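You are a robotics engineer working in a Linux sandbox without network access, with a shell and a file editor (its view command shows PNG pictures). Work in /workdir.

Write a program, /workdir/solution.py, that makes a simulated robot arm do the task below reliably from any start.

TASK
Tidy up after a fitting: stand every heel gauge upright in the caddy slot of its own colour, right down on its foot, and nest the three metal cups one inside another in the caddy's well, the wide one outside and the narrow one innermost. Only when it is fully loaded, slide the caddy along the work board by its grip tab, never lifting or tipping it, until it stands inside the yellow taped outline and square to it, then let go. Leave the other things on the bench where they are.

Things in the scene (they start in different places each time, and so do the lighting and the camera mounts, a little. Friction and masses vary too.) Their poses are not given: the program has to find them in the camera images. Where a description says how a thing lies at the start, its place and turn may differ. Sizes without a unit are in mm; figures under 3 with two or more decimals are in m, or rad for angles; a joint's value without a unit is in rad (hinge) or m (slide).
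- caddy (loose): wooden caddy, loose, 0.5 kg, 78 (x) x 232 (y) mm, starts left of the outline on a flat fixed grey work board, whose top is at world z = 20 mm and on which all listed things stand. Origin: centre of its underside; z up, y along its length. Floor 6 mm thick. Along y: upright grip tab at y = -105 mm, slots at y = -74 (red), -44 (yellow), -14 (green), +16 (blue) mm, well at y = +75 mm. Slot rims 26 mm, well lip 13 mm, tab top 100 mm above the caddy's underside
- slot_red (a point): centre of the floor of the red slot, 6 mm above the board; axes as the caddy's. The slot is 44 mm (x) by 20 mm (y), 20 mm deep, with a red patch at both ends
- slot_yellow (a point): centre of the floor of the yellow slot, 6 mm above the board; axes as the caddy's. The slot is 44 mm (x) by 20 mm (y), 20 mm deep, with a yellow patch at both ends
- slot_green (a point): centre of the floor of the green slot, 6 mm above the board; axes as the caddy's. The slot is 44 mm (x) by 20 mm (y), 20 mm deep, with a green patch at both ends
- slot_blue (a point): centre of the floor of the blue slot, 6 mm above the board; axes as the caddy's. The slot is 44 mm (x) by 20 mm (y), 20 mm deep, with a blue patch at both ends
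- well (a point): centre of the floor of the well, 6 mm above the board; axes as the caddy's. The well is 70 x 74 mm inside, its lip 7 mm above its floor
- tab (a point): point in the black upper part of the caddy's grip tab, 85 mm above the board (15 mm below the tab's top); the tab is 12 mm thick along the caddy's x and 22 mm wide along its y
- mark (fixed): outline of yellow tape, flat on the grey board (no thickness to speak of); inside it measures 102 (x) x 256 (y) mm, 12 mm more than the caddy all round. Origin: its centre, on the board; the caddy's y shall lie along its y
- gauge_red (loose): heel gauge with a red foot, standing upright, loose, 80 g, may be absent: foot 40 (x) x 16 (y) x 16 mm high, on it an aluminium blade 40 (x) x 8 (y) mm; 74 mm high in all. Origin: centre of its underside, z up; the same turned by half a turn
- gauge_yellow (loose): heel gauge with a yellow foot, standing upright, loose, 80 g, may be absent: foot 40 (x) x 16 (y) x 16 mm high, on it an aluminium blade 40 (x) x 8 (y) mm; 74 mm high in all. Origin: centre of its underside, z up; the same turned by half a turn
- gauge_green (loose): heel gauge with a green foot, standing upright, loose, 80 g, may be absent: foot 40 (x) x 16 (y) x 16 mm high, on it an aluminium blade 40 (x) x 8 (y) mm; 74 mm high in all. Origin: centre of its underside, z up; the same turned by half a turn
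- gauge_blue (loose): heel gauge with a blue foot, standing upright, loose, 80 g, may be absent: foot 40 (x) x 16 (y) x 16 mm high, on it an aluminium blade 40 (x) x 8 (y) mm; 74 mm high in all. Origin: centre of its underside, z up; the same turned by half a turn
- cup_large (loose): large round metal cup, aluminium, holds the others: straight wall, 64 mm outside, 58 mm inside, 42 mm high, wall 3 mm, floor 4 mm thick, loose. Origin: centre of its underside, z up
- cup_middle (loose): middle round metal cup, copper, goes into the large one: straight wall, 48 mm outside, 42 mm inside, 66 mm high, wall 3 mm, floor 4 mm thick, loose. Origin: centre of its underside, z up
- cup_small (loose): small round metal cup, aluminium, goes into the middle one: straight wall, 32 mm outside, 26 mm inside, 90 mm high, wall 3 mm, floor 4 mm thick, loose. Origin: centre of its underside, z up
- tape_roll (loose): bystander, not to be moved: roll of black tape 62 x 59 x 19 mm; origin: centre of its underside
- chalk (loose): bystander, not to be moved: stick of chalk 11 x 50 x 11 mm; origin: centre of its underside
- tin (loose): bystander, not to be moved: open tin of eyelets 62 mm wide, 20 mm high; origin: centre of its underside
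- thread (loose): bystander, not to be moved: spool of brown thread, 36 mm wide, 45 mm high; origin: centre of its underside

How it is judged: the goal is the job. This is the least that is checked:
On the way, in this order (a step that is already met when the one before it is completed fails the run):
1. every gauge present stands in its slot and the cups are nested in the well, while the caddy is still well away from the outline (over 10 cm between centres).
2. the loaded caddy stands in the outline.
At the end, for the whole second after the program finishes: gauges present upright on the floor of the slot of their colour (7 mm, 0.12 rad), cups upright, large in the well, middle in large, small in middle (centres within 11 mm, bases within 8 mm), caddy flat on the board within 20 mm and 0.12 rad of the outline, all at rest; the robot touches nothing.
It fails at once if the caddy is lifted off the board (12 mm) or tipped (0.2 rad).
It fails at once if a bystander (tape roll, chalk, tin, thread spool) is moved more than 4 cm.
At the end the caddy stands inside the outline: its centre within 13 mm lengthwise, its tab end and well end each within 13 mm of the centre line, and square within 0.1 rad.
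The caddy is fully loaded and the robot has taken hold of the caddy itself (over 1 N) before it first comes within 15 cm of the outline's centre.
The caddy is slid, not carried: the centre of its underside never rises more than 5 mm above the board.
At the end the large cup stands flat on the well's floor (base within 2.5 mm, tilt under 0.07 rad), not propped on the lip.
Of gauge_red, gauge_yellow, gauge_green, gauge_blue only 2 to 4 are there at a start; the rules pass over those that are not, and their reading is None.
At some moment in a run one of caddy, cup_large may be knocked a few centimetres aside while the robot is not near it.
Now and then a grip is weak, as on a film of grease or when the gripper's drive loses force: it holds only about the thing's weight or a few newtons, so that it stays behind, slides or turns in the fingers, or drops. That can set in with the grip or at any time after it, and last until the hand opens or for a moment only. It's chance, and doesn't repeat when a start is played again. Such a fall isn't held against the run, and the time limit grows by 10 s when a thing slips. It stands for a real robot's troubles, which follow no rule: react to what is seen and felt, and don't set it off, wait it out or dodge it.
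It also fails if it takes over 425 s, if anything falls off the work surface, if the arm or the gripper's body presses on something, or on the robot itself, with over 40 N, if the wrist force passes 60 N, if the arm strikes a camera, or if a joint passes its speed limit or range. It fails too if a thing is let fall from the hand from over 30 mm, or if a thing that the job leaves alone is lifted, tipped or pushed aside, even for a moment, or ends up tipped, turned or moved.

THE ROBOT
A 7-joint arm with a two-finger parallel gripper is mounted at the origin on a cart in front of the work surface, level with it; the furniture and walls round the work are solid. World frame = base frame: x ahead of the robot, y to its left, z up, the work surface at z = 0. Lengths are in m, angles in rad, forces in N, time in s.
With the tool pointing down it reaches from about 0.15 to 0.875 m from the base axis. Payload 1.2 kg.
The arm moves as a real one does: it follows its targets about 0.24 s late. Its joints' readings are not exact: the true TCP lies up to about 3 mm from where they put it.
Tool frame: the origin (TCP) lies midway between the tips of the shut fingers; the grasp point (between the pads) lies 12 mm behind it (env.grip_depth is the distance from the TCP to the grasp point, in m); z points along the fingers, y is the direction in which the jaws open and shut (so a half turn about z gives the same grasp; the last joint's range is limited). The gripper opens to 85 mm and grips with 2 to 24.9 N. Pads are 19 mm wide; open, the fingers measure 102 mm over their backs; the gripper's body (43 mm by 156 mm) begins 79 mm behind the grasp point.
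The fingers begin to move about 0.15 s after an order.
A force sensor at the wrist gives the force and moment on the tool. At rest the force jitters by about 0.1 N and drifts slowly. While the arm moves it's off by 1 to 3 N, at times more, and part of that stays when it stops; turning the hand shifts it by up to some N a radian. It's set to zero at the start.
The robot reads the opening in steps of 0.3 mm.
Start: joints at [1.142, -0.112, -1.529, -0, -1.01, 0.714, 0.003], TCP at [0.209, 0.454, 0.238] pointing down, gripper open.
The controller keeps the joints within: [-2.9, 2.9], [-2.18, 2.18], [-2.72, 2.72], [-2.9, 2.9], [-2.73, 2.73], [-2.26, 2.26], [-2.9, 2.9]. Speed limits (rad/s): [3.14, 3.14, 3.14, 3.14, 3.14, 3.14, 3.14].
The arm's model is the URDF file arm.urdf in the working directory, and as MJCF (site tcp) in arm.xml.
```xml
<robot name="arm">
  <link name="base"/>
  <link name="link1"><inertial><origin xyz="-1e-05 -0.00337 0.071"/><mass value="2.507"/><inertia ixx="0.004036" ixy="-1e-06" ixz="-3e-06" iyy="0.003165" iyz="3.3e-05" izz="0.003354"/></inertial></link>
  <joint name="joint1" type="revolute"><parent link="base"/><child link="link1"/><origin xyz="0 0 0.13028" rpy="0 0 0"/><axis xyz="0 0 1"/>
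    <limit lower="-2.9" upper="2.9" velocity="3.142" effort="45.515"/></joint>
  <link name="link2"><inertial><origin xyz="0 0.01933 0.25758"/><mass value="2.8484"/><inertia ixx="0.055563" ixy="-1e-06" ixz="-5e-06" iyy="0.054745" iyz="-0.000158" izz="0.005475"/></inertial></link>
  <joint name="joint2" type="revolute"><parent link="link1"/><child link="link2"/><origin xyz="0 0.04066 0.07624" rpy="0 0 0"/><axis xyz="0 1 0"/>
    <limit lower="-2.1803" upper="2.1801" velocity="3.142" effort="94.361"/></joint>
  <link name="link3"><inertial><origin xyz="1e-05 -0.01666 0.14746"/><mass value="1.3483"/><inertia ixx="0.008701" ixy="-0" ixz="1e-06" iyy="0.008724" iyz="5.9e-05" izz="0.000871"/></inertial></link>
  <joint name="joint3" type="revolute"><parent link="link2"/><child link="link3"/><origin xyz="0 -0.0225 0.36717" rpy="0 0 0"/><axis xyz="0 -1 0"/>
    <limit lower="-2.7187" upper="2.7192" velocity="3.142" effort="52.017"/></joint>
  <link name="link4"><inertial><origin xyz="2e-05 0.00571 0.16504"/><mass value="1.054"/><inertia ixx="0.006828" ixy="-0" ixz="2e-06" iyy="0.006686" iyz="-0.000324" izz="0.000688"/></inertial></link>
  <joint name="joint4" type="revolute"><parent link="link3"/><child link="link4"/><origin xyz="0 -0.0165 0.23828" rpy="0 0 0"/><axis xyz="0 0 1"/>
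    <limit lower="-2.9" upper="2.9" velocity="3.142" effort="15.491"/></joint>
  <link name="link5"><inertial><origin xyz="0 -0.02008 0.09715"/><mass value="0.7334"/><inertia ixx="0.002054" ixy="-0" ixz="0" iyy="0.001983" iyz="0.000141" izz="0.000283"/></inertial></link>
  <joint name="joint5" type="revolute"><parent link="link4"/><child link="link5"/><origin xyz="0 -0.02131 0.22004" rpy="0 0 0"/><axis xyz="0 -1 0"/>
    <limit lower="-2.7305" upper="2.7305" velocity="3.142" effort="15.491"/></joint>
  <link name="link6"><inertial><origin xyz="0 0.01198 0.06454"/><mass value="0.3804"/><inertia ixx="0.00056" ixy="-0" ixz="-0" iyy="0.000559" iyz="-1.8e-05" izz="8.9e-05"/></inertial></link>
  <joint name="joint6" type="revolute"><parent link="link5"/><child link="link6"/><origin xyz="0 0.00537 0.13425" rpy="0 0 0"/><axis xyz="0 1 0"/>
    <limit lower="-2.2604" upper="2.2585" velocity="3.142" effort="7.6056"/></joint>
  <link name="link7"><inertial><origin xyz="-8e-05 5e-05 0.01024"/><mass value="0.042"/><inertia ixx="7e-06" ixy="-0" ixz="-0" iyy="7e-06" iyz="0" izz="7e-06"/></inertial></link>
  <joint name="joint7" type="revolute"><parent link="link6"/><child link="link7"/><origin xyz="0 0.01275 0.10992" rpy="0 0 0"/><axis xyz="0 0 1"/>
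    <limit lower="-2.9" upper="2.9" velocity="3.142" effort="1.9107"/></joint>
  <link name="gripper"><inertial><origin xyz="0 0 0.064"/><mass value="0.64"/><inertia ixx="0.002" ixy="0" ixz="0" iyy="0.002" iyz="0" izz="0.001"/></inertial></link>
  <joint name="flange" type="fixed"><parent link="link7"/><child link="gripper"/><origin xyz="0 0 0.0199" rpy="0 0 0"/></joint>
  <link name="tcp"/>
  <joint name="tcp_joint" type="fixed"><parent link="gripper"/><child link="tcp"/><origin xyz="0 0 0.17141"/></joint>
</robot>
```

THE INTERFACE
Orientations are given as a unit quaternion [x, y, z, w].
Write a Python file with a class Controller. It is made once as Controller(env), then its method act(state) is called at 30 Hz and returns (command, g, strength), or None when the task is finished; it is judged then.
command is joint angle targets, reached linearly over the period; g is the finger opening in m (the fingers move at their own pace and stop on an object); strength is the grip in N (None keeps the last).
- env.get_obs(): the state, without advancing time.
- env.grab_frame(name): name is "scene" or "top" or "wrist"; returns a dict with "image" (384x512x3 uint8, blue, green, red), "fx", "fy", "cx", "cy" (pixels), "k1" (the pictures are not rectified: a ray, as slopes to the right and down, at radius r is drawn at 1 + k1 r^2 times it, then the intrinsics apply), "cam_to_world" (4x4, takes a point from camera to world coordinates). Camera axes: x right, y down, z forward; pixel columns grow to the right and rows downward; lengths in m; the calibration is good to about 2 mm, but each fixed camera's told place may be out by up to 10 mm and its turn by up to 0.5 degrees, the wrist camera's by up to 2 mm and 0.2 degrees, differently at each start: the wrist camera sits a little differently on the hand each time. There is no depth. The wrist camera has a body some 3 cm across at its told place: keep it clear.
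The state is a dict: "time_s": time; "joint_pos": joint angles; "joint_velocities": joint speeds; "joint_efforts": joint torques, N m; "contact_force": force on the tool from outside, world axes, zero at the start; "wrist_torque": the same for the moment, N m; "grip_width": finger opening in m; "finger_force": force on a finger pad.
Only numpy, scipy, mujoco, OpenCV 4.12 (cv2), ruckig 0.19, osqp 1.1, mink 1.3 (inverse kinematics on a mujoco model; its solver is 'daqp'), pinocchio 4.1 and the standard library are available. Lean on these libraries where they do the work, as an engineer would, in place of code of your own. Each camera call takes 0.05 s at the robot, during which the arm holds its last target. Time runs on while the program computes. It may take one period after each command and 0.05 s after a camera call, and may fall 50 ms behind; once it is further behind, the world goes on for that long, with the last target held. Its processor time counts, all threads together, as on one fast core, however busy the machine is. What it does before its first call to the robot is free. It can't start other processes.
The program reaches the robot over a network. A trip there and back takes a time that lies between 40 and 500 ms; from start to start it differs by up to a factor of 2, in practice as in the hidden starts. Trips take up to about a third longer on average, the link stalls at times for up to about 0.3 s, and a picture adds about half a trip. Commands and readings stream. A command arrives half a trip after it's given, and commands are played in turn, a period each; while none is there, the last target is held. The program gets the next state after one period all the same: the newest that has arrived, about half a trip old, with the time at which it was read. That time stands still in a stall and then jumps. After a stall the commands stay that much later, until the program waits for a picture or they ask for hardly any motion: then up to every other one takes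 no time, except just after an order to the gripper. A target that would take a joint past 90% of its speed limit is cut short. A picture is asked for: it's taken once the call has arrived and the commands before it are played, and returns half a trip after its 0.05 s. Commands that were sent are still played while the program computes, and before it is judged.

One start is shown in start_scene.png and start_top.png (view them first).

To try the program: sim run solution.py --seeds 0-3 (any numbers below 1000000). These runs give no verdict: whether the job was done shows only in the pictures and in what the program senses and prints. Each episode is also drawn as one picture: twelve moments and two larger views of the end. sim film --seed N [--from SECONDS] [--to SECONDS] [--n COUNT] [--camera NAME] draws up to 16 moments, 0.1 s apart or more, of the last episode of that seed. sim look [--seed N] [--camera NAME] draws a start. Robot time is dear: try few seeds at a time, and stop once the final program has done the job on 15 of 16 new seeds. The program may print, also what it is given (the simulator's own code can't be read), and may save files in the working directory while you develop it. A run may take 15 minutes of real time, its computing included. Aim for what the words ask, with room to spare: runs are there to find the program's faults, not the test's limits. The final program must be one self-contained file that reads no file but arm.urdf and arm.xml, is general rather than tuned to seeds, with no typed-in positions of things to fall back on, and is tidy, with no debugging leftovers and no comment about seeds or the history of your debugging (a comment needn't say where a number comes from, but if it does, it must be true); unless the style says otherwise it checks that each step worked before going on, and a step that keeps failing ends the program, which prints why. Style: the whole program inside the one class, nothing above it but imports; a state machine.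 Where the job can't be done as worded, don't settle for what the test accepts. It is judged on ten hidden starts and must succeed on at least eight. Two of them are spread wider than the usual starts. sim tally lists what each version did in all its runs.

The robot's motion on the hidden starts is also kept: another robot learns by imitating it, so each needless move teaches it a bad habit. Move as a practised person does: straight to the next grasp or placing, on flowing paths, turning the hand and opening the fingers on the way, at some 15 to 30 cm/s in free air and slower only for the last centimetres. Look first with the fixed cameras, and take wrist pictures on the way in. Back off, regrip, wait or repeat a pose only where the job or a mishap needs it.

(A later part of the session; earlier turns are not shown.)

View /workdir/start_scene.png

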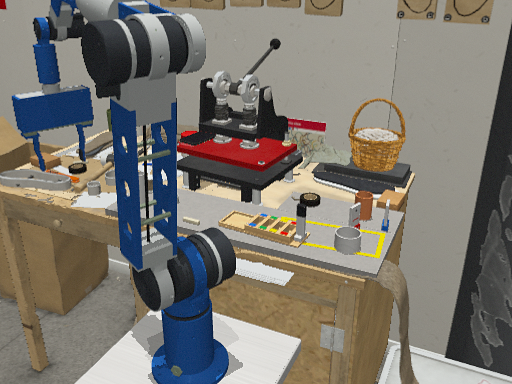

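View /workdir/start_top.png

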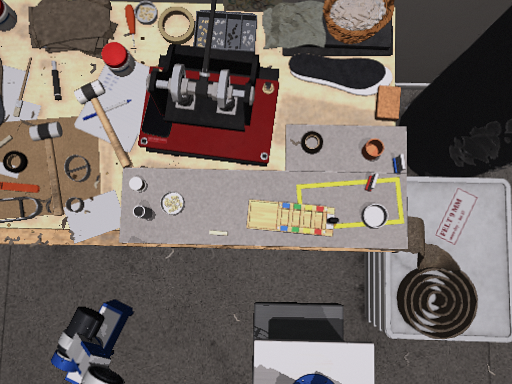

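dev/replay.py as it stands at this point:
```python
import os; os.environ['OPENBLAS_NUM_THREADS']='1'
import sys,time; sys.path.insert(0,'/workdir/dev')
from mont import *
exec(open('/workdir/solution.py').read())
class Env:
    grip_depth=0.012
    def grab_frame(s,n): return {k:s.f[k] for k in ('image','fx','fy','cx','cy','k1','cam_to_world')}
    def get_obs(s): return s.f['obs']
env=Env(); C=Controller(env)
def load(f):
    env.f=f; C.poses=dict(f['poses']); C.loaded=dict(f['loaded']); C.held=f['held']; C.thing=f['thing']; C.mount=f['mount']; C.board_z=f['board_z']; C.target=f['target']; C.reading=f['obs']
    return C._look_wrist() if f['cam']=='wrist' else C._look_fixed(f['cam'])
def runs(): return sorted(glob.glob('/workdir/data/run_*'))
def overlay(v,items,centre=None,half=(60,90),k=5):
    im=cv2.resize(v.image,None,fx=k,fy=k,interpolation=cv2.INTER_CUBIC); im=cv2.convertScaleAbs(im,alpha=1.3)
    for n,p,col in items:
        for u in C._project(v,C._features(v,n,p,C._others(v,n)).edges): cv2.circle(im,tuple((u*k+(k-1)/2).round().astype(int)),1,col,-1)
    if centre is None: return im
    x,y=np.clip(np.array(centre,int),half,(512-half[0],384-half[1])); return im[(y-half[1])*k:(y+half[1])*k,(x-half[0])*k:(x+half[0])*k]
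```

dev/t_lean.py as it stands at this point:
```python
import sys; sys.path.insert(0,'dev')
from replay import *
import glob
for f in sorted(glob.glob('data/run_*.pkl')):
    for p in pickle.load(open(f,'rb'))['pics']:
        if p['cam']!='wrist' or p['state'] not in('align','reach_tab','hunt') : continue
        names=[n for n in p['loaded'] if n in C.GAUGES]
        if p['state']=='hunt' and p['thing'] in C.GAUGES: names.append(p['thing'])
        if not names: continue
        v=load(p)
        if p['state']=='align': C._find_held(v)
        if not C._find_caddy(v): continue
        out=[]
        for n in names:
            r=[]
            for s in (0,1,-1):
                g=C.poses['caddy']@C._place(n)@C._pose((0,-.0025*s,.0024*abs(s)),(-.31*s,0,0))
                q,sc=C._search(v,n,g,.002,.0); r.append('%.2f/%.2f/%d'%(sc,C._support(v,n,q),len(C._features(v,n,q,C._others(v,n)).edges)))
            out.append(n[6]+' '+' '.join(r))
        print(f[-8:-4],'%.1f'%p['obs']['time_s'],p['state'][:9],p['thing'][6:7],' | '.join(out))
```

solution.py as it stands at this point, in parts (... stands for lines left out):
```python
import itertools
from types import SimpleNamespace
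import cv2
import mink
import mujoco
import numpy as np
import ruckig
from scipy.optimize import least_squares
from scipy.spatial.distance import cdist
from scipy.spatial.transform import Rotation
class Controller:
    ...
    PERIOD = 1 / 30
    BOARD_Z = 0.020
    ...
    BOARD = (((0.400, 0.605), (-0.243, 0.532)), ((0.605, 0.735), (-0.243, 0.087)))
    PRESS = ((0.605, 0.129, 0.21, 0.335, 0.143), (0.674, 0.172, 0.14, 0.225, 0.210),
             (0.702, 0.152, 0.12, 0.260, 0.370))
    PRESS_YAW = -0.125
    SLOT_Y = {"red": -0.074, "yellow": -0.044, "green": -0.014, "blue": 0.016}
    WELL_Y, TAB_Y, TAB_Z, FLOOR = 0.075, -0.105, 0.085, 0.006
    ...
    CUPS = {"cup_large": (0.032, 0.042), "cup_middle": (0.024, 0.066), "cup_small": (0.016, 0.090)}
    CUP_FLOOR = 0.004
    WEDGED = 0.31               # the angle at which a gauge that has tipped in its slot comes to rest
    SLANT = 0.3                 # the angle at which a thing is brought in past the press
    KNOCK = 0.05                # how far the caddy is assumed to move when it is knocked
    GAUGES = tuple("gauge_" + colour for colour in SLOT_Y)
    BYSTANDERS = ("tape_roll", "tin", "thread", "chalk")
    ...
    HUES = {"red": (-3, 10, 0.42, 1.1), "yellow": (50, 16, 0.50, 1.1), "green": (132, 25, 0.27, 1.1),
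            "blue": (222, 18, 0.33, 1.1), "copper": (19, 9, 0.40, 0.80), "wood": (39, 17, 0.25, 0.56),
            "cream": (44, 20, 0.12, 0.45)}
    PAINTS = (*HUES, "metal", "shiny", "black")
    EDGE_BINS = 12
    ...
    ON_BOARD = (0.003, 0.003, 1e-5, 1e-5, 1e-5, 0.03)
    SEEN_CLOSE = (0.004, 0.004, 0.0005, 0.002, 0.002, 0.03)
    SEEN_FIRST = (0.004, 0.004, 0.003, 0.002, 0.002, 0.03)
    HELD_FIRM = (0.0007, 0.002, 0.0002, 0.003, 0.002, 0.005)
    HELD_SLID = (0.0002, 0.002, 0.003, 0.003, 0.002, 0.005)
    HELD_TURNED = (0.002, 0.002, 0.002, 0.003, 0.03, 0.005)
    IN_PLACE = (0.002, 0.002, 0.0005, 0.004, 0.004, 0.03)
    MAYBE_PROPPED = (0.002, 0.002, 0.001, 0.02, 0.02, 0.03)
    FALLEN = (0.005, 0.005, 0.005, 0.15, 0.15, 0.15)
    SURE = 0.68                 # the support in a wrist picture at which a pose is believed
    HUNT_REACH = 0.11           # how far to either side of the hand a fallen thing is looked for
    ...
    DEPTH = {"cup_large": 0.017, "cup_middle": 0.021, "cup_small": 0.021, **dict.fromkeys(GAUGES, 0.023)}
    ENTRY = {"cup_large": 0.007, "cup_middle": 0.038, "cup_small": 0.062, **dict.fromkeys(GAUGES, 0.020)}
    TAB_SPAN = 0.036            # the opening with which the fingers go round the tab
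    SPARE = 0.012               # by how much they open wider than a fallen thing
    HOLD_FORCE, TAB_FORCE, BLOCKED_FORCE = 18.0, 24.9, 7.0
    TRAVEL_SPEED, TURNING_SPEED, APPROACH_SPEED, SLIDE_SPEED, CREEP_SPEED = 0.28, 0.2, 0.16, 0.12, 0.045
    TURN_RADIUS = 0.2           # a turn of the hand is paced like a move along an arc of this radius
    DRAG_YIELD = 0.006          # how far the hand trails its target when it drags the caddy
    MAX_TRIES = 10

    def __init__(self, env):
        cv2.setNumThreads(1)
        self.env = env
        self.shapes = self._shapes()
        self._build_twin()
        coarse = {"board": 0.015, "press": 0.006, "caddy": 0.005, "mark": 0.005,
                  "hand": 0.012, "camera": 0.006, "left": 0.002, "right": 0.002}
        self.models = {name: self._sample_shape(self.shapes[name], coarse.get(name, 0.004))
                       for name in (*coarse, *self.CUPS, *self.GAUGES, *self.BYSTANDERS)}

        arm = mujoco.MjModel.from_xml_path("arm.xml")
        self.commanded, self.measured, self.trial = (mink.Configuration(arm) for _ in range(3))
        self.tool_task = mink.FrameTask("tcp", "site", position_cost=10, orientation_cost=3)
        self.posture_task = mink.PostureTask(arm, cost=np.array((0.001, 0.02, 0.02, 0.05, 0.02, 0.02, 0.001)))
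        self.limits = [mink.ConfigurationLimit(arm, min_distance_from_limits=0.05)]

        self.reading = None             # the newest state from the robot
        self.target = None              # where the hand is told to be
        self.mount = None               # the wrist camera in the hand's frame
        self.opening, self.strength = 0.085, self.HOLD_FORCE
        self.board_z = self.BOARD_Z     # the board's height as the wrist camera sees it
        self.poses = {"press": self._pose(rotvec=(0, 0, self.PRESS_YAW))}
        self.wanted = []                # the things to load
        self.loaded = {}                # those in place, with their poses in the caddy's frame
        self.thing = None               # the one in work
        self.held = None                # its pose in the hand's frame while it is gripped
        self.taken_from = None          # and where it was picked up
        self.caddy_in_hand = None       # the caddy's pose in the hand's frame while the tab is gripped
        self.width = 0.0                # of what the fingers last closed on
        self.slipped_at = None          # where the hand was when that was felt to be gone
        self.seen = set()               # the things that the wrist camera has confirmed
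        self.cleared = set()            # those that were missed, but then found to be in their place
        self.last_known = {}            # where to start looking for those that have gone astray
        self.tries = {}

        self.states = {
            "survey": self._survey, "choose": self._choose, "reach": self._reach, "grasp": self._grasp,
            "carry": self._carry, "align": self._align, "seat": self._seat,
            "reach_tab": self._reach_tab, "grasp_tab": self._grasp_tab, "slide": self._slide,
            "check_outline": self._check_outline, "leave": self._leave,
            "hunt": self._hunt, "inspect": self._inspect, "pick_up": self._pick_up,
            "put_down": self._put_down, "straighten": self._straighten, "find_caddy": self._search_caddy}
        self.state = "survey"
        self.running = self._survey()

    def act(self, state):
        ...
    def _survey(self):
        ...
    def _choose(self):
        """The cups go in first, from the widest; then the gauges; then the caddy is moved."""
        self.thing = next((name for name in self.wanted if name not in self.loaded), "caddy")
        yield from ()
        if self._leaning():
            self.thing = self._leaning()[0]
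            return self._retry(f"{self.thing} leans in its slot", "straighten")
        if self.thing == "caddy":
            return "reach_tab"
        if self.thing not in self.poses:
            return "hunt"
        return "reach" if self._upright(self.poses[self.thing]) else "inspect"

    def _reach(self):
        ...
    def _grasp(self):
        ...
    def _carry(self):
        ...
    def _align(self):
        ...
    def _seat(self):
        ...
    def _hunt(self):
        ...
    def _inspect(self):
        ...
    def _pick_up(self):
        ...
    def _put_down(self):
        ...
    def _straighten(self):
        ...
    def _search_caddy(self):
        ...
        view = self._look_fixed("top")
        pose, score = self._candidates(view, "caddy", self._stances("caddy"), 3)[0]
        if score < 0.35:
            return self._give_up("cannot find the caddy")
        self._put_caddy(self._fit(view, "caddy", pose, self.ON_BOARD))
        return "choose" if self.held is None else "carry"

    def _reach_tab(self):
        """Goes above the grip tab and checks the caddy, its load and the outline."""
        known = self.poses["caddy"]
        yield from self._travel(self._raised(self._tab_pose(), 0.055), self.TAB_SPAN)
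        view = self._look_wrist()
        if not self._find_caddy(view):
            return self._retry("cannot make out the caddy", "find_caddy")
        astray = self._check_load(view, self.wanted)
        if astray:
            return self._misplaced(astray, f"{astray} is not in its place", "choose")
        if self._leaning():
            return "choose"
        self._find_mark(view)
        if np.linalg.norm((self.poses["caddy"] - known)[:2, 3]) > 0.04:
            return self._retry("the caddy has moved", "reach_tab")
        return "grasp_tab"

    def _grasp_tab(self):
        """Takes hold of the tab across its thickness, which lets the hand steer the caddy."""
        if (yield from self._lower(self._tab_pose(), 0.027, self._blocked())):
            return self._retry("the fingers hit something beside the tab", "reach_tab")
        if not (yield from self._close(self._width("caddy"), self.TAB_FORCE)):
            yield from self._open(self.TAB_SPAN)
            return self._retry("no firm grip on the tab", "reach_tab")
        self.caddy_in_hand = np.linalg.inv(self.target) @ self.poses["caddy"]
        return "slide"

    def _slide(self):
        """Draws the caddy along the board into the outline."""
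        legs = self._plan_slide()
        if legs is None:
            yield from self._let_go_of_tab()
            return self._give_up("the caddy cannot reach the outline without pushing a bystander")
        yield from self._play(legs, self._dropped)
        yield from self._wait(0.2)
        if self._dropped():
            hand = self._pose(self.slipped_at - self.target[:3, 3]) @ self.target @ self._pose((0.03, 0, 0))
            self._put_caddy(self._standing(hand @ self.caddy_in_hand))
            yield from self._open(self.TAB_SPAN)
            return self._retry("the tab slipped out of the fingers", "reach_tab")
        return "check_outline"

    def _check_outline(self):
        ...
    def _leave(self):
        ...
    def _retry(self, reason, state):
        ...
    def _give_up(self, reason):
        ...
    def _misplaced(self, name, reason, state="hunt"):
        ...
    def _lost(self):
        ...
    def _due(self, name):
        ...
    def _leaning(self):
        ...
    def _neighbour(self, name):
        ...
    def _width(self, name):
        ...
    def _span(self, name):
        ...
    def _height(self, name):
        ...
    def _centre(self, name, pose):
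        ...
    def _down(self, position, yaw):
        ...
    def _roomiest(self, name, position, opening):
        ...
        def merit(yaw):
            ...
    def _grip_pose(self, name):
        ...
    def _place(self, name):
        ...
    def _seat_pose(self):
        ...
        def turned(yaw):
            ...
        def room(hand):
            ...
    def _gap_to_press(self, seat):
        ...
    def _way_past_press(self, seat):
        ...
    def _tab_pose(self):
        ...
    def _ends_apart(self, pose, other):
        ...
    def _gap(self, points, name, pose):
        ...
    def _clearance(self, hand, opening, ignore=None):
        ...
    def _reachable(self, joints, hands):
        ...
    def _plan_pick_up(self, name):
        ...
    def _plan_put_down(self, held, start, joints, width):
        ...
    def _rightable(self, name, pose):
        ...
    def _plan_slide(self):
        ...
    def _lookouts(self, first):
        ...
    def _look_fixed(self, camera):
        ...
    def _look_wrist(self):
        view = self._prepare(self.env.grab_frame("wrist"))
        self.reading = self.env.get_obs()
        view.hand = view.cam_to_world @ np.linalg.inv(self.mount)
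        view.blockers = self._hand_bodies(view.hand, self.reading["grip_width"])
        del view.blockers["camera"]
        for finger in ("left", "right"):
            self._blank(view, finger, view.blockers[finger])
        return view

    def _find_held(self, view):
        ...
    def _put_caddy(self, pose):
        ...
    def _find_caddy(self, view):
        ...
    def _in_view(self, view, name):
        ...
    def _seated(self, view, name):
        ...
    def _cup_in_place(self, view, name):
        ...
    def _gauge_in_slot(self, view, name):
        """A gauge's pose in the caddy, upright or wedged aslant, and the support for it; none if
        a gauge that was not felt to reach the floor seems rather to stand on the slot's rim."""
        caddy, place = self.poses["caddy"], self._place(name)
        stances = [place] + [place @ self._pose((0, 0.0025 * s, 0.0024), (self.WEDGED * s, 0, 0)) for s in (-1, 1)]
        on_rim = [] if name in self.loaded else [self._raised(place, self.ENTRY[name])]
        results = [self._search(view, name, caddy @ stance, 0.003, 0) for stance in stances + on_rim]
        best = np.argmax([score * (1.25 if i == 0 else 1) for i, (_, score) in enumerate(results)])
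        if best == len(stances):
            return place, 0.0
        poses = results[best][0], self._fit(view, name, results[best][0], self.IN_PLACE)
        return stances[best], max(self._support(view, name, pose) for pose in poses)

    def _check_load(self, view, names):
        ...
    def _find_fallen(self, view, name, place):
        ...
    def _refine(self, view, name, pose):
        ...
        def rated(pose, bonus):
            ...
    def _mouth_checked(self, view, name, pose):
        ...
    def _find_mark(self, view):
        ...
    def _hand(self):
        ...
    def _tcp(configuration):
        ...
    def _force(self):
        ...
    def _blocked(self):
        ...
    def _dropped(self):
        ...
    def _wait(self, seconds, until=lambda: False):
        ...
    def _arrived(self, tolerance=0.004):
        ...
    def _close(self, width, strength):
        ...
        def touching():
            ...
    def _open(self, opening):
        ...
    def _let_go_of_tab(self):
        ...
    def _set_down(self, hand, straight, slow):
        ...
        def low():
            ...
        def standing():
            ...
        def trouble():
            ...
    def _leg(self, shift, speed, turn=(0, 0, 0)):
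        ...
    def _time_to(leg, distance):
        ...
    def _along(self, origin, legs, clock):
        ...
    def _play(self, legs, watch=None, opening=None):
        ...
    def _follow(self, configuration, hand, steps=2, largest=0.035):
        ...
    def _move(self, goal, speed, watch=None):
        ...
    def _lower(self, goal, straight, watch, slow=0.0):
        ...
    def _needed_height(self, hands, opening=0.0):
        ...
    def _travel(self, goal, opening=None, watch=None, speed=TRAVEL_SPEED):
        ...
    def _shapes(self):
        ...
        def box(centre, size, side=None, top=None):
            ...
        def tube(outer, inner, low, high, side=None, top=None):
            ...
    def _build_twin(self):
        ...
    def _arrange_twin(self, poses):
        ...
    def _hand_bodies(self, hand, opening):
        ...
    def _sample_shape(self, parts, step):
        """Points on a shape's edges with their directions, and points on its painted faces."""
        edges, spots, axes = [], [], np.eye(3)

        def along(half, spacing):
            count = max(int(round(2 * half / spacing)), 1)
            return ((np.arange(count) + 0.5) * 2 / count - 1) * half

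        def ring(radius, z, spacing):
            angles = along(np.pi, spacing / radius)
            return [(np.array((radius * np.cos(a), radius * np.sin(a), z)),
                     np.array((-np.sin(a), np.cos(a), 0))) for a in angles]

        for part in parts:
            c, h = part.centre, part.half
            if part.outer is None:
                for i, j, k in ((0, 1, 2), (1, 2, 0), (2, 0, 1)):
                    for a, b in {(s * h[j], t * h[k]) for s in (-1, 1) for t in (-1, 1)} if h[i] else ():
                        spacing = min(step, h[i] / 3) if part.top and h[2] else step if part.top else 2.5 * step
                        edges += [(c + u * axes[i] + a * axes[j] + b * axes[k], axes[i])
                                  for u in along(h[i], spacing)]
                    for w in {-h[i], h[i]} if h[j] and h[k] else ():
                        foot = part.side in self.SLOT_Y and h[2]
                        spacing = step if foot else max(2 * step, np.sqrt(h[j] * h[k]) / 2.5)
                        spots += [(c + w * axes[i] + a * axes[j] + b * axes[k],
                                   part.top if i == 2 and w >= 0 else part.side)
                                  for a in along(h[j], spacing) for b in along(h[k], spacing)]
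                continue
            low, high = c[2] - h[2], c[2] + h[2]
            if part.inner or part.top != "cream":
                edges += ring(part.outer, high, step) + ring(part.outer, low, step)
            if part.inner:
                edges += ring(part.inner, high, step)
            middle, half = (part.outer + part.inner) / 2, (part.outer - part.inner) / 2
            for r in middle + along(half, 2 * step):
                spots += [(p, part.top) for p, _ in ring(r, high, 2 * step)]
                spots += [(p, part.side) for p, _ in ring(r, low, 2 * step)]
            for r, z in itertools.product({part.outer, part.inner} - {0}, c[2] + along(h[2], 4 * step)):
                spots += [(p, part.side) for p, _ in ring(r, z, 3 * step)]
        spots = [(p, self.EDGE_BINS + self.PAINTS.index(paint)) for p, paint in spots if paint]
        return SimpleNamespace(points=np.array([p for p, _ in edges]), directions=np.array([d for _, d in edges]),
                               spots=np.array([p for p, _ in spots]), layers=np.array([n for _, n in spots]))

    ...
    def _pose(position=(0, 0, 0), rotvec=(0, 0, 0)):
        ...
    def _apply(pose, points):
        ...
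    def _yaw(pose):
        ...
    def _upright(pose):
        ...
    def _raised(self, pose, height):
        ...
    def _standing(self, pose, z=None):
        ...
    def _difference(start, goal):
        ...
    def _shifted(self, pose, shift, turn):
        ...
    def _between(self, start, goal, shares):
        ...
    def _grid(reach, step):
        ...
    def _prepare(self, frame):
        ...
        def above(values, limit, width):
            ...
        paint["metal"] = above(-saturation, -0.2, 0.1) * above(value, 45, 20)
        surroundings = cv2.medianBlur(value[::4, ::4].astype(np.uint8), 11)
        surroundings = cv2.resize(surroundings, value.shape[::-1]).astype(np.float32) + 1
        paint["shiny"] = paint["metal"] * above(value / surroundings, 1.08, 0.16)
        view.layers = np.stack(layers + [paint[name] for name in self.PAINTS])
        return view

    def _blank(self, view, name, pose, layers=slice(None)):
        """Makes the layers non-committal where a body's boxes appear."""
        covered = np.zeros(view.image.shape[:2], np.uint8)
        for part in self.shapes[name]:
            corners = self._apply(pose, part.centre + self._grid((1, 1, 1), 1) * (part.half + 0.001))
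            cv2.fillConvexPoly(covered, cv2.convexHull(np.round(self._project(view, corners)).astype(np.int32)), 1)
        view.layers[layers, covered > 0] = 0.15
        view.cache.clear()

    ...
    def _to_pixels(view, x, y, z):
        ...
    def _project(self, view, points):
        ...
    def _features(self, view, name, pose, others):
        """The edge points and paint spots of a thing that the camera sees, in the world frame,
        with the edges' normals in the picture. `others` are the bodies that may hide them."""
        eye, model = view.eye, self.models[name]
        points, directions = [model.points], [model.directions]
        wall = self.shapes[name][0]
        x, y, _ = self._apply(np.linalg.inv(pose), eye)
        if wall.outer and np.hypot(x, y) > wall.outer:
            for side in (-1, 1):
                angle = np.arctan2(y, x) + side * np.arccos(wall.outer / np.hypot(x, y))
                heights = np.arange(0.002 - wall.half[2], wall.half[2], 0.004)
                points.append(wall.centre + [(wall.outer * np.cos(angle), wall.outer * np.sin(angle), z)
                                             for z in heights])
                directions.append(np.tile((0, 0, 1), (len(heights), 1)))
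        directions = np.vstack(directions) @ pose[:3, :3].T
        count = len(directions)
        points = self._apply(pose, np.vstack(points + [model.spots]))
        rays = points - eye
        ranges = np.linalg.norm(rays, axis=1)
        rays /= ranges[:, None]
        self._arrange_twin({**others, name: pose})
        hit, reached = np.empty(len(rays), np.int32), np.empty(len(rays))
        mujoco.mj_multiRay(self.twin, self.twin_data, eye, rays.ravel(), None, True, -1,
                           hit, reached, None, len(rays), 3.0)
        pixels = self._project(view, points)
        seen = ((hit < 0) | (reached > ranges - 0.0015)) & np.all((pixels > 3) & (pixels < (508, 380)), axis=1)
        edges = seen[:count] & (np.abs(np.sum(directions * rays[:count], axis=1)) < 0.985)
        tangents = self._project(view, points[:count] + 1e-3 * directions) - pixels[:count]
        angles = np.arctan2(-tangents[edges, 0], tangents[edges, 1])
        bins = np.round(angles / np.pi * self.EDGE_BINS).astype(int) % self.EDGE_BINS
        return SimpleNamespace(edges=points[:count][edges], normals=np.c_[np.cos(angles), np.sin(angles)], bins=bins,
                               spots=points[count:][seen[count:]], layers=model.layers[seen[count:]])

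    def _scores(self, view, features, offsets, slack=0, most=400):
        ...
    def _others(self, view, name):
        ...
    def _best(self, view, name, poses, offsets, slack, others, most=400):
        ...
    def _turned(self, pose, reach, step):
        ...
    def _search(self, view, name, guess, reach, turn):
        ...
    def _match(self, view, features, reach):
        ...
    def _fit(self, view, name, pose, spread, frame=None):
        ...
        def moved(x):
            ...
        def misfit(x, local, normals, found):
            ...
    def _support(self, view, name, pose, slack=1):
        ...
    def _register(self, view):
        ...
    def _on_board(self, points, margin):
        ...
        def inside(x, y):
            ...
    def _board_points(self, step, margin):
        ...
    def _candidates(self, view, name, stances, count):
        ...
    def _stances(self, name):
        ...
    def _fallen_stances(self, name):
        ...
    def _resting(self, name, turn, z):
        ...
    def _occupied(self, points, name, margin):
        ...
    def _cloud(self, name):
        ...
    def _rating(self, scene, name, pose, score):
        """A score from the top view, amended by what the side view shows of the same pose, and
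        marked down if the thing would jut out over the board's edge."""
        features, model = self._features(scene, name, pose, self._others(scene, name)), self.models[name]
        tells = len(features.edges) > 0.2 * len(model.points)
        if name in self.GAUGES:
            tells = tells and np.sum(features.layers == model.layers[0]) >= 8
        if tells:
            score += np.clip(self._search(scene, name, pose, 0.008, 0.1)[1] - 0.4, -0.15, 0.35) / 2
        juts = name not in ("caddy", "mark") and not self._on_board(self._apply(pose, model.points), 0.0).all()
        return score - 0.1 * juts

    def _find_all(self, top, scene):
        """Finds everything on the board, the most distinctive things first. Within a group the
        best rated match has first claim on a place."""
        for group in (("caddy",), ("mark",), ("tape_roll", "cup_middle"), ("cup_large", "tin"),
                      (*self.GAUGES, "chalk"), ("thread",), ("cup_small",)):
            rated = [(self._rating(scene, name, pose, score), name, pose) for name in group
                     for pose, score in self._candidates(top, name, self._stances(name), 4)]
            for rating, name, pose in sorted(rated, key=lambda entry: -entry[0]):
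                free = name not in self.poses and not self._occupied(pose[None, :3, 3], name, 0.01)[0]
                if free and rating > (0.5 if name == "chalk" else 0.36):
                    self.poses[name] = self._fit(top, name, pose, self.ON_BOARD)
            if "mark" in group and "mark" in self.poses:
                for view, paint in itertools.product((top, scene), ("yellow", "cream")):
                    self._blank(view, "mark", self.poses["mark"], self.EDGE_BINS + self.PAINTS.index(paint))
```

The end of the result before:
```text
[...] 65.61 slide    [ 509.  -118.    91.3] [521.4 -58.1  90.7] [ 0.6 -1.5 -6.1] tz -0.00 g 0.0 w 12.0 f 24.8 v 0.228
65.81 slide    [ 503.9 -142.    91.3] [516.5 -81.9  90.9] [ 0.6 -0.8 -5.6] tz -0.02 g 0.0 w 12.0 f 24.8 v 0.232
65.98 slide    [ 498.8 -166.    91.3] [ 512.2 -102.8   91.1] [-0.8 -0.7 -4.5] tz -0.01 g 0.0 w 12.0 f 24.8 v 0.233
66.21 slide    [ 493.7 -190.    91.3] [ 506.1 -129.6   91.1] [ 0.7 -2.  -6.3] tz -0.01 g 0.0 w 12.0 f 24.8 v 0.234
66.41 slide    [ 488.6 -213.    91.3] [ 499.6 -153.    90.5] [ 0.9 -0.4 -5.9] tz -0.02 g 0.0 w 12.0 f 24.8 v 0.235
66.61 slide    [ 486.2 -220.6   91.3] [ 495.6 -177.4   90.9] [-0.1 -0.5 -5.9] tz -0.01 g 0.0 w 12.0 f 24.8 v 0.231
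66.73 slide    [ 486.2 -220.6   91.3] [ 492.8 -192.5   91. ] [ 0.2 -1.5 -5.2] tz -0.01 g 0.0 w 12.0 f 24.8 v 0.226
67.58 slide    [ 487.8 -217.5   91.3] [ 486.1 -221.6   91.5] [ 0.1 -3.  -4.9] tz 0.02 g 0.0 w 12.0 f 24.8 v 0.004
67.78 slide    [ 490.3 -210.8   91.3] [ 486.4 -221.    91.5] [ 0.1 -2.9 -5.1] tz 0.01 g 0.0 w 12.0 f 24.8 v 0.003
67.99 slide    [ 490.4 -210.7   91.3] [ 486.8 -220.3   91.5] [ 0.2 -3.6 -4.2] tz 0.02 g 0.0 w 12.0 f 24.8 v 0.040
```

```bash
cd /workdir && python - <<'E'
exec(open('dev/ed.py').read())
rep('''"carry": self._carry, "align": self._align, "seat": self._seat,''','''"carry": self._carry, "align": self._align, "seat": self._seat, "review": self._review,''')
rep('''        if self.thing == "caddy":
            return "reach_tab"''','''        if self.thing == "caddy":
            return "review"''')
between('''    def _reach_tab(self):''','''    def _grasp_tab''','''    def _review(self):
        """Checks the whole load from above as the hand rises towards the tab."""
        caddy = self.poses["caddy"]
        above = self._apply(caddy, np.array((0, self.SLOT_Y["green"], self.TAB_Z + 0.05)))
        yield from self._travel(self._down(above, self._yaw(caddy)))
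        view = self._look_wrist()
        if not self._find_caddy(view):
            return self._retry("cannot make out the caddy", "find_caddy")
        astray = self._check_load(view, self.wanted)
        if astray:
            return self._misplaced(astray, f"{astray} is not in its place", "choose")
        return "choose" if self._leaning() else "reach_tab"

    def _reach_tab(self):
        """Goes above the grip tab and finds the caddy and the outline from there."""
        known = self.poses["caddy"]
        yield from self._travel(self._raised(self._tab_pose(), 0.055), self.TAB_SPAN)
        view = self._look_wrist()
        if not self._find_caddy(view):
            return self._retry("cannot make out the caddy", "find_caddy")
        self._find_mark(view)
        if np.linalg.norm((self.poses["caddy"] - known)[:2, 3]) > 0.04:
            return self._retry("the caddy has moved", "reach_tab")
        return "grasp_tab"

''')
rep('''        if not (yield from self._close(self._width("caddy"), self.TAB_FORCE)):''','''        self.unloaded_force = self._force()[2]
        if not (yield from self._close(self._width("caddy"), self.TAB_FORCE)):''')
rep('''        self.width = 0.0   ''','''        self.unloaded_force = 0.0       # the upward force on the hand just before that grip
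        self.width = 0.0   ''')
rep('''        """Draws the caddy along the board into the outline."""
        legs = self._plan_slide()
''','''        """Draws the caddy along the board into the outline. The hand's height gives way so that it
        bears lightly on the caddy, neither lifting it nor adding to the drag."""
        def watch():
            excess = self._force()[2] - self.unloaded_force - self.BEARING_FORCE
            give.shift[2] += excess / self.ARM_STIFFNESS * self.PERIOD / 1.0
            return self._dropped()

        legs, give = self._plan_slide(), self._leg((0, 0, 0), self.CREEP_SPEED)
''')
rep("yield from self._play(legs, self._dropped)","yield from self._play([*legs, give], watch)")
rep("excess / self.ARM_STIFFNESS * self.PERIOD / 1.0","self.GIVE * excess * self.PERIOD")
rep('''    MAX_TRIES = 10''','''    BEARING_FORCE = 2.0         # with which the hand bears down on the caddy meanwhile
    GIVE = 0.0003               # how fast its height yields to more or less than that, in m/s per N
    MAX_TRIES = 10''')
rep("DRAG_YIELD = 0.006","DRAG_YIELD = 0.005")
rep('''        edges = seen[:count] & (np.abs(''','''        if name in self.GAUGES and name in self.loaded:
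            seen[count:] &= model.layers != model.layers[0]     # its coloured foot is sunk in the slot
        edges = seen[:count] & (np.abs(''')
save()
E
cat > dev/t_lean.py <<'E'
import sys; sys.path.insert(0,'dev')
from replay import *
import glob
up=[];le=[];ab=[]
for f in sorted(glob.glob('data/run_*.pkl')):
    for p in pickle.load(open(f,'rb'))['pics']:
        if p['cam']!='wrist' or p['state'] not in('align','review','hunt') : continue
        v=load(p)
        if p['state']=='align': C._find_held(v)
        if not C._find_caddy(v): continue
        L=dict(C.loaded); P=dict(C.poses)
        for n in C.GAUGES:
            if n==p['thing']: continue
            C.loaded=dict(L); C.poses=dict(P); C.loaded[n]=C._place(n); C.poses[n]=C.poses['caddy']@C._place(n)
            if not C._in_view(v,n):
                if n in L and p['state']!='hunt': print('hidden',f[-8:-4],p['obs']['time_s'],p['state'],n)
                continue
            r=[C._search(v,n,C.poses['caddy']@C._place(n)@C._pose((0,-.0025*s,.0024*abs(s)),(-.31*s,0,0)),.003,0)[1] for s in(0,1,-1)]
            sc=C._seated(v,n); e=(round(max(r[1:])/r[0],2),round(sc,2),f[-8:-4],round(p['obs']['time_s']),p['state'],n[6])
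            (ab if n not in L else le if e[0]>1.25 else up).append(e)
fl=lambda x:[tuple(float(a) if isinstance(a,np.floating) else a for a in e) for e in x]
print(len(up),'upright, highest ratios',fl(sorted(up)[-6:]),'\nlowest support',fl(sorted(up,key=lambda e:e[1])[:4])); print('leaning',fl(sorted(le))); print(len(ab),'absent, highest support',fl(sorted(ab,key=lambda e:e[1])[-8:]))
E
python dev/t_lean.py
```

```text
hidden 8002 31.8 align gauge_yellow
95 upright, highest ratios [(0.67, 0.95, '0320', 71, 'align', 'r'), (0.68, 0.68, 'd1cb', 88, 'hunt', 'r'), (0.68, 0.82, 'd1cb', 115, 'align', 'r'), (0.69, 0.74, 'd1cb', 58, 'hunt', 'r'), (0.93, 0.4, '2472', 67, 'align', 'y'), (1.19, 0.43, '2472', 58, 'align', 'r')] 
lowest support [(0.93, 0.4, '2472', 67, 'align', 'y'), (1.19, 0.43, '2472', 58, 'align', 'r'), (0.68, 0.68, 'd1cb', 88, 'hunt', 'r'), (0.55, 0.69, '69ba', 56, 'align', 'r')]
leaning [(1.83, 0.89, '896b', 52, 'align', 'g'), (1.88, 0.81, 'd1cb', 88, 'hunt', 'y'), (2.05, 0.9, 'd1cb', 115, 'align', 'g'), (2.36, 0.92, '896b', 56, 'align', 'g'), (2.44, 0.91, '896b', 54, 'align', 'g'), (2.65, 0.89, 'd1cb', 106, 'align', 'y'), (2.7, 0.92, 'd1cb', 116, 'hunt', 'y'), (2.9, 0.86, 'd1cb', 116, 'hunt', 'g'), (3.44, 0.93, 'd607', 46, 'align', 'y'), (3.53, 0.93, 'd1cb', 115, 'align', 'y')]
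358 absent, highest support [(1.63, 0.52, 'a387', 30, 'align', 'r'), (1.27, 0.53, 'b78b', 86, 'hunt', 'b'), (1.92, 0.54, 'e8de', 11, 'hunt', 'r'), (2.51, 0.54, 'b78b', 49, 'hunt', 'b'), (1.52, 0.54, 'd1cb', 8, 'align', 'r'), (1.26, 0.55, '6599', 27, 'hunt', 'b'), (2.06, 0.56, 'a387', 11, 'align', 'r'), (2.07, 0.57, 'a387', 20, 'align', 'r')]
```

```bash
cd /workdir && cat > /tmp/o.py <<'E'
import sys; sys.path.insert(0,'/workdir/dev')
from replay import *
ims=[]
for f,t,n in(('data/run_17992272472.pkl',58,'gauge_red'),('data/run_17992272472.pkl',67,'gauge_yellow')):
    p=[p for p in pickle.load(open(f,'rb'))['pics'] if round(p['obs']['time_s'])==t][0]
    v=load(p); C._find_held(v); C._find_caddy(v); q=C._search(v,n,C.poses['caddy']@C._place(n),.003,0)[0]
    F=C._features(v,n,q,C._others(v,n)); u=C._project(v,F.spots).round().astype(int); val=v.layers[F.layers,u[:,1],u[:,0]]
    print(len(F.edges),[(C.PAINTS[l-12],int((F.layers==l).sum()),round(float(val[F.layers==l].mean()),2)) for l in np.unique(F.layers)])
    c=C._project(v,C._centre(n,q)); ims+=[overlay(v,[(n,q,(255,0,255))],c,(45,55),6),overlay(v,[],c,(45,55),6)]
cv2.imwrite('/tmp/a.png',np.hstack(ims))
E
python /tmp/o.py
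```

View /tmp/a.png

```text
134 [('metal', 31, 0.91), ('shiny', 5, 0.0)]
132 [('metal', 31, 0.86), ('shiny', 5, 0.0)]
```

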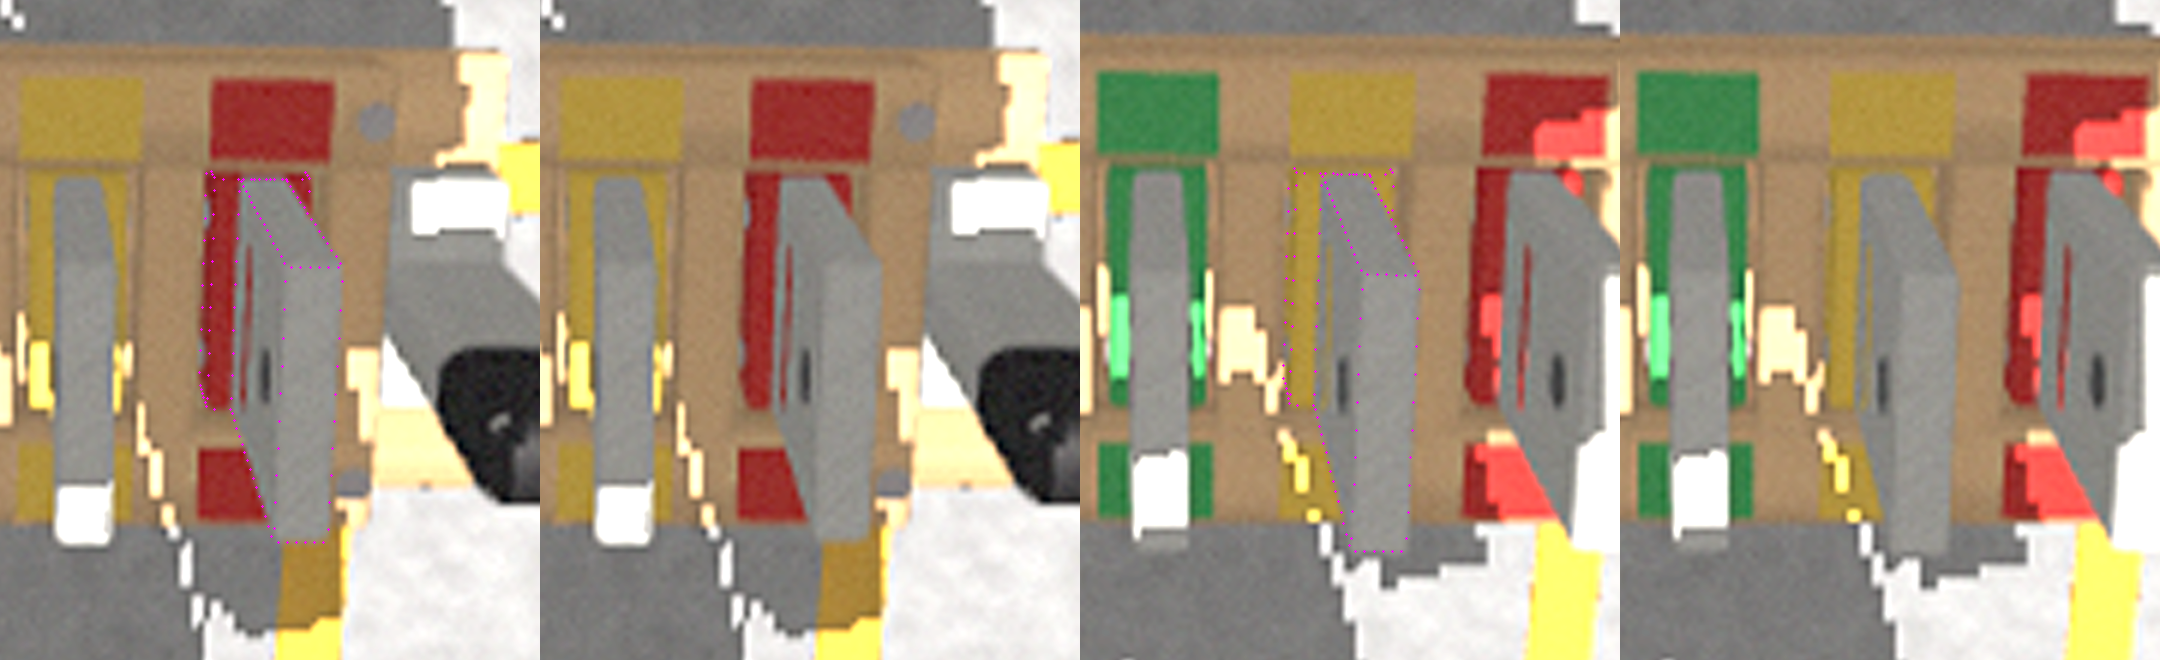

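```bash
cd /workdir && python - <<'E'
exec(open('dev/ed.py').read())
rep('''        if name in self.GAUGES and name in self.loaded:
            seen[count:] &= model.layers != model.layers[0]     # its coloured foot is sunk in the slot
''','')
rep('''        del view.blockers["camera"]
''','''        del view.blockers["camera"]
        # In the hand's shadow a shiny top looks like any other metal.
        metal, shiny = view.layers[self._layer("metal")], view.layers[self._layer("shiny")]
        np.maximum(shiny, 0.35 * metal, out=shiny)
''')
s=s.replace("self.EDGE_BINS + self.PAINTS.index(paint)","self._layer(paint)")
rep('''    def _blank(self''','''    def _layer(self, paint):
        return self.EDGE_BINS + self.PAINTS.index(paint)

    def _blank(self''')
rep("features.layers == model.layers[0]","features.layers == self._layer(name.split(\"_\")[1])")
rep("(1.25 if i == 0 else 1)","(1.3 if i == 0 else 1)")
save()
E
python dev/t_lean.py; cat > dev/t_reach.py <<'E'
import sys; sys.path.insert(0,'dev')
from replay import *
import glob,collections
R=collections.defaultdict(list); Fa=collections.defaultdict(list)
for f in sorted(glob.glob('data/run_*.pkl')):
    for p in pickle.load(open(f,'rb'))['pics']:
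        if p['state']=='reach':
            v=load(p); n=p['thing']; g=C._standing(C.poses[n])
            q=C._fit(v,n,C._search(v,n,g,.012,.25)[0],C.SEEN_CLOSE if C.loaded else C.SEEN_FIRST)
            R[n if n in C.CUPS else 'gauge'].append((round(float(C._support(v,n,q)),2),f[-8:-4],round(p['obs']['time_s']),round(float(q[2,3]-C.board_z)*1e3)))
            q=C._fit(v,n,C._search(v,n,C._pose((.07,.0,0))@g,.02,.25)[0],C.SEEN_CLOSE); Fa[n if n in C.CUPS else 'gauge'].append(round(float(C._support(v,n,q)),2))
        if p['state']=='align':
            v=load(p); n=p['thing']; ok=C._find_held(v); R['held '+n[:3]].append((round(float(C._support(v,n,v.blockers[n])),2),f[-8:-4],round(p['obs']['time_s']),round(float(C.held[2,3]-p['held'][2,3])*1e3,1)))
for n in R: print(n,len(R[n]),sorted(R[n])[:7],'| dz',sorted(R[n],key=lambda e:-abs(e[3]))[:6],'| false',sorted(Fa[n])[-3:])
E
python dev/t_reach.py
```

```text
hidden 8002 31.8 align gauge_yellow
95 upright, highest ratios [(0.69, 0.91, '0320', 71, 'align', 'r'), (0.72, 0.67, 'd1cb', 116, 'hunt', 'r'), (0.74, 0.97, '8002', 60, 'hunt', 'r'), (0.75, 0.92, '8002', 60, 'hunt', 'y'), (0.75, 0.92, '8002', 75, 'hunt', 'r'), (0.76, 0.9, '0320', 86, 'align', 'r')] 
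lowest support [(0.62, 0.6, 'd1cb', 88, 'hunt', 'r'), (0.72, 0.67, 'd1cb', 116, 'hunt', 'r'), (0.55, 0.68, 'd1cb', 106, 'align', 'r'), (0.55, 0.68, 'd1cb', 115, 'align', 'r')]
leaning [(1.3, 0.73, 'd1cb', 88, 'hunt', 'y'), (1.3, 0.89, '896b', 52, 'align', 'g'), (1.46, 0.91, 'd1cb', 106, 'align', 'y'), (1.53, 0.93, 'd1cb', 115, 'align', 'y'), (1.63, 0.92, 'd1cb', 116, 'hunt', 'y'), (1.66, 0.91, 'd1cb', 115, 'align', 'g'), (1.86, 0.9, '896b', 54, 'align', 'g'), (2.66, 0.91, '896b', 56, 'align', 'g'), (3.01, 0.88, 'd1cb', 116, 'hunt', 'g'), (3.3, 0.94, 'd607', 46, 'align', 'y')]
358 absent, highest support [(1.77, 0.32, 'e8de', 84, 'align', 'b'), (1.83, 0.32, 'b78b', 101, 'hunt', 'y'), (2.1, 0.34, 'd1cb', 47, 'align', 'b'), (1.66, 0.34, '896b', 32, 'align', 'r'), (0.74, 0.34, '8a52', 18, 'align', 'r'), (0.62, 0.34, '7b97', 10, 'align', 'r'), (1.52, 0.35, 'b78b', 31, 'align', 'r'), (1.61, 0.38, '896b', 21, 'align', 'r')]
cup_large 16 [(0.86, '2472', 6, -2), (0.88, '0320', 4, -2), (0.92, '73c2', 6, -2), (0.93, 'b78b', 6, -2), (0.94, '896b', 6, -1), (0.95, '8a52', 5, -1), (0.95, '9288', 5, -4)] | dz [(0.97, '2473', 6, -4), (0.95, '9288', 5, -4), (0.95, 'cf85', 5, -3), (0.97, '769b', 6, -3), (0.98, '7b97', 6, -3), (0.88, '0320', 4, -2)] | false [0.46, 0.47, 0.49]
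held cup 46 [(0.72, '2472', 29, 0.0), (0.74, '2472', 11, -0.2), (0.75, '0320', 30, -0.1), (0.77, '896b', 11, 0.0), (0.77, '896b', 32, -0.1), (0.77, 'd1cb', 28, -1.2), (0.79, '0320', 18, -0.1)] | dz [(0.85, '9288', 29, 1.4), (0.77, 'd1cb', 28, -1.2), (0.85, 'b78b', 31, 1.0), (0.86, '2473', 29, 0.9), (0.86, 'cf85', 27, 0.9), (0.88, 'e8de', 8, -0.9)] | false []
cup_middle 18 [(0.69, 'e8de', 41, -2), (0.75, 'e8de', 36, -2), (0.93, '2472', 16, -2), (0.94, '0320', 14, -2), (0.96, '896b', 17, -2), (0.96, 'd1cb', 13, -2), (0.97, 'a387', 16, -2)] | dz [(0.99, 'e8de', 13, -3), (0.99, '769b', 17, -3), (1.0, '7b97', 15, -3), (0.94, '0320', 14, -2), (0.93, '2472', 16, -2), (0.98, '2473', 15, -2)] | false [0.2, 0.21, 0.21]
cup_small 15 [(0.83, '2472', 26, -2), (0.83, '896b', 28, -3), (0.87, '0320', 25, -3), (0.87, 'cf85', 24, -1), (0.88, 'b78b', 26, -3), (0.91, '8a52', 23, -2), (0.91, '9288', 25, -1)] | dz [(0.98, '73c2', 28, -4), (1.0, '7b97', 24, -4), (0.87, '0320', 25, -3), (0.88, 'b78b', 26, -3), (0.94, 'd1cb', 24, -3), (0.83, '896b', 28, -3)] | false [0.47, 0.48, 0.49]
gauge 63 [(0.36, 'b78b', 77, 0), (0.41, '8002', 73, 0), (0.56, '69ba', 29, 0), (0.59, '69ba', 63, 0), (0.63, '69ba', 92, 0), (0.83, '8002', 28, 10), (0.84, '8002', 44, 0)] | dz [(0.83, '8002', 28, 10), (0.96, '8a52', 79, 6), (0.9, '896b', 39, 3), (0.88, 'd607', 42, 3), (0.85, '8002', 90, 3), (0.97, 'd1cb', 82, 2)] | false [0.52, 0.63, 0.64]
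held gau 70 [(0.33, '9288', 38, 0.0), (0.33, 'cf85', 37, 0.0), (0.49, 'd1cb', 115, 0.0), (0.52, '69ba', 56, -9.5), (0.55, '69ba', 84, -7.2), (0.59, '0320', 65, -22.8), (0.62, '0320', 84, -2.2)] | dz [(0.59, '0320', 65, -22.8), (0.63, 'a387', 41, -14.1), (0.52, '69ba', 56, -9.5), (0.74, 'd1cb', 86, -7.6), (0.55, '69ba', 84, -7.2), (0.63, '69ba', 22, -5.0)] | false []
```

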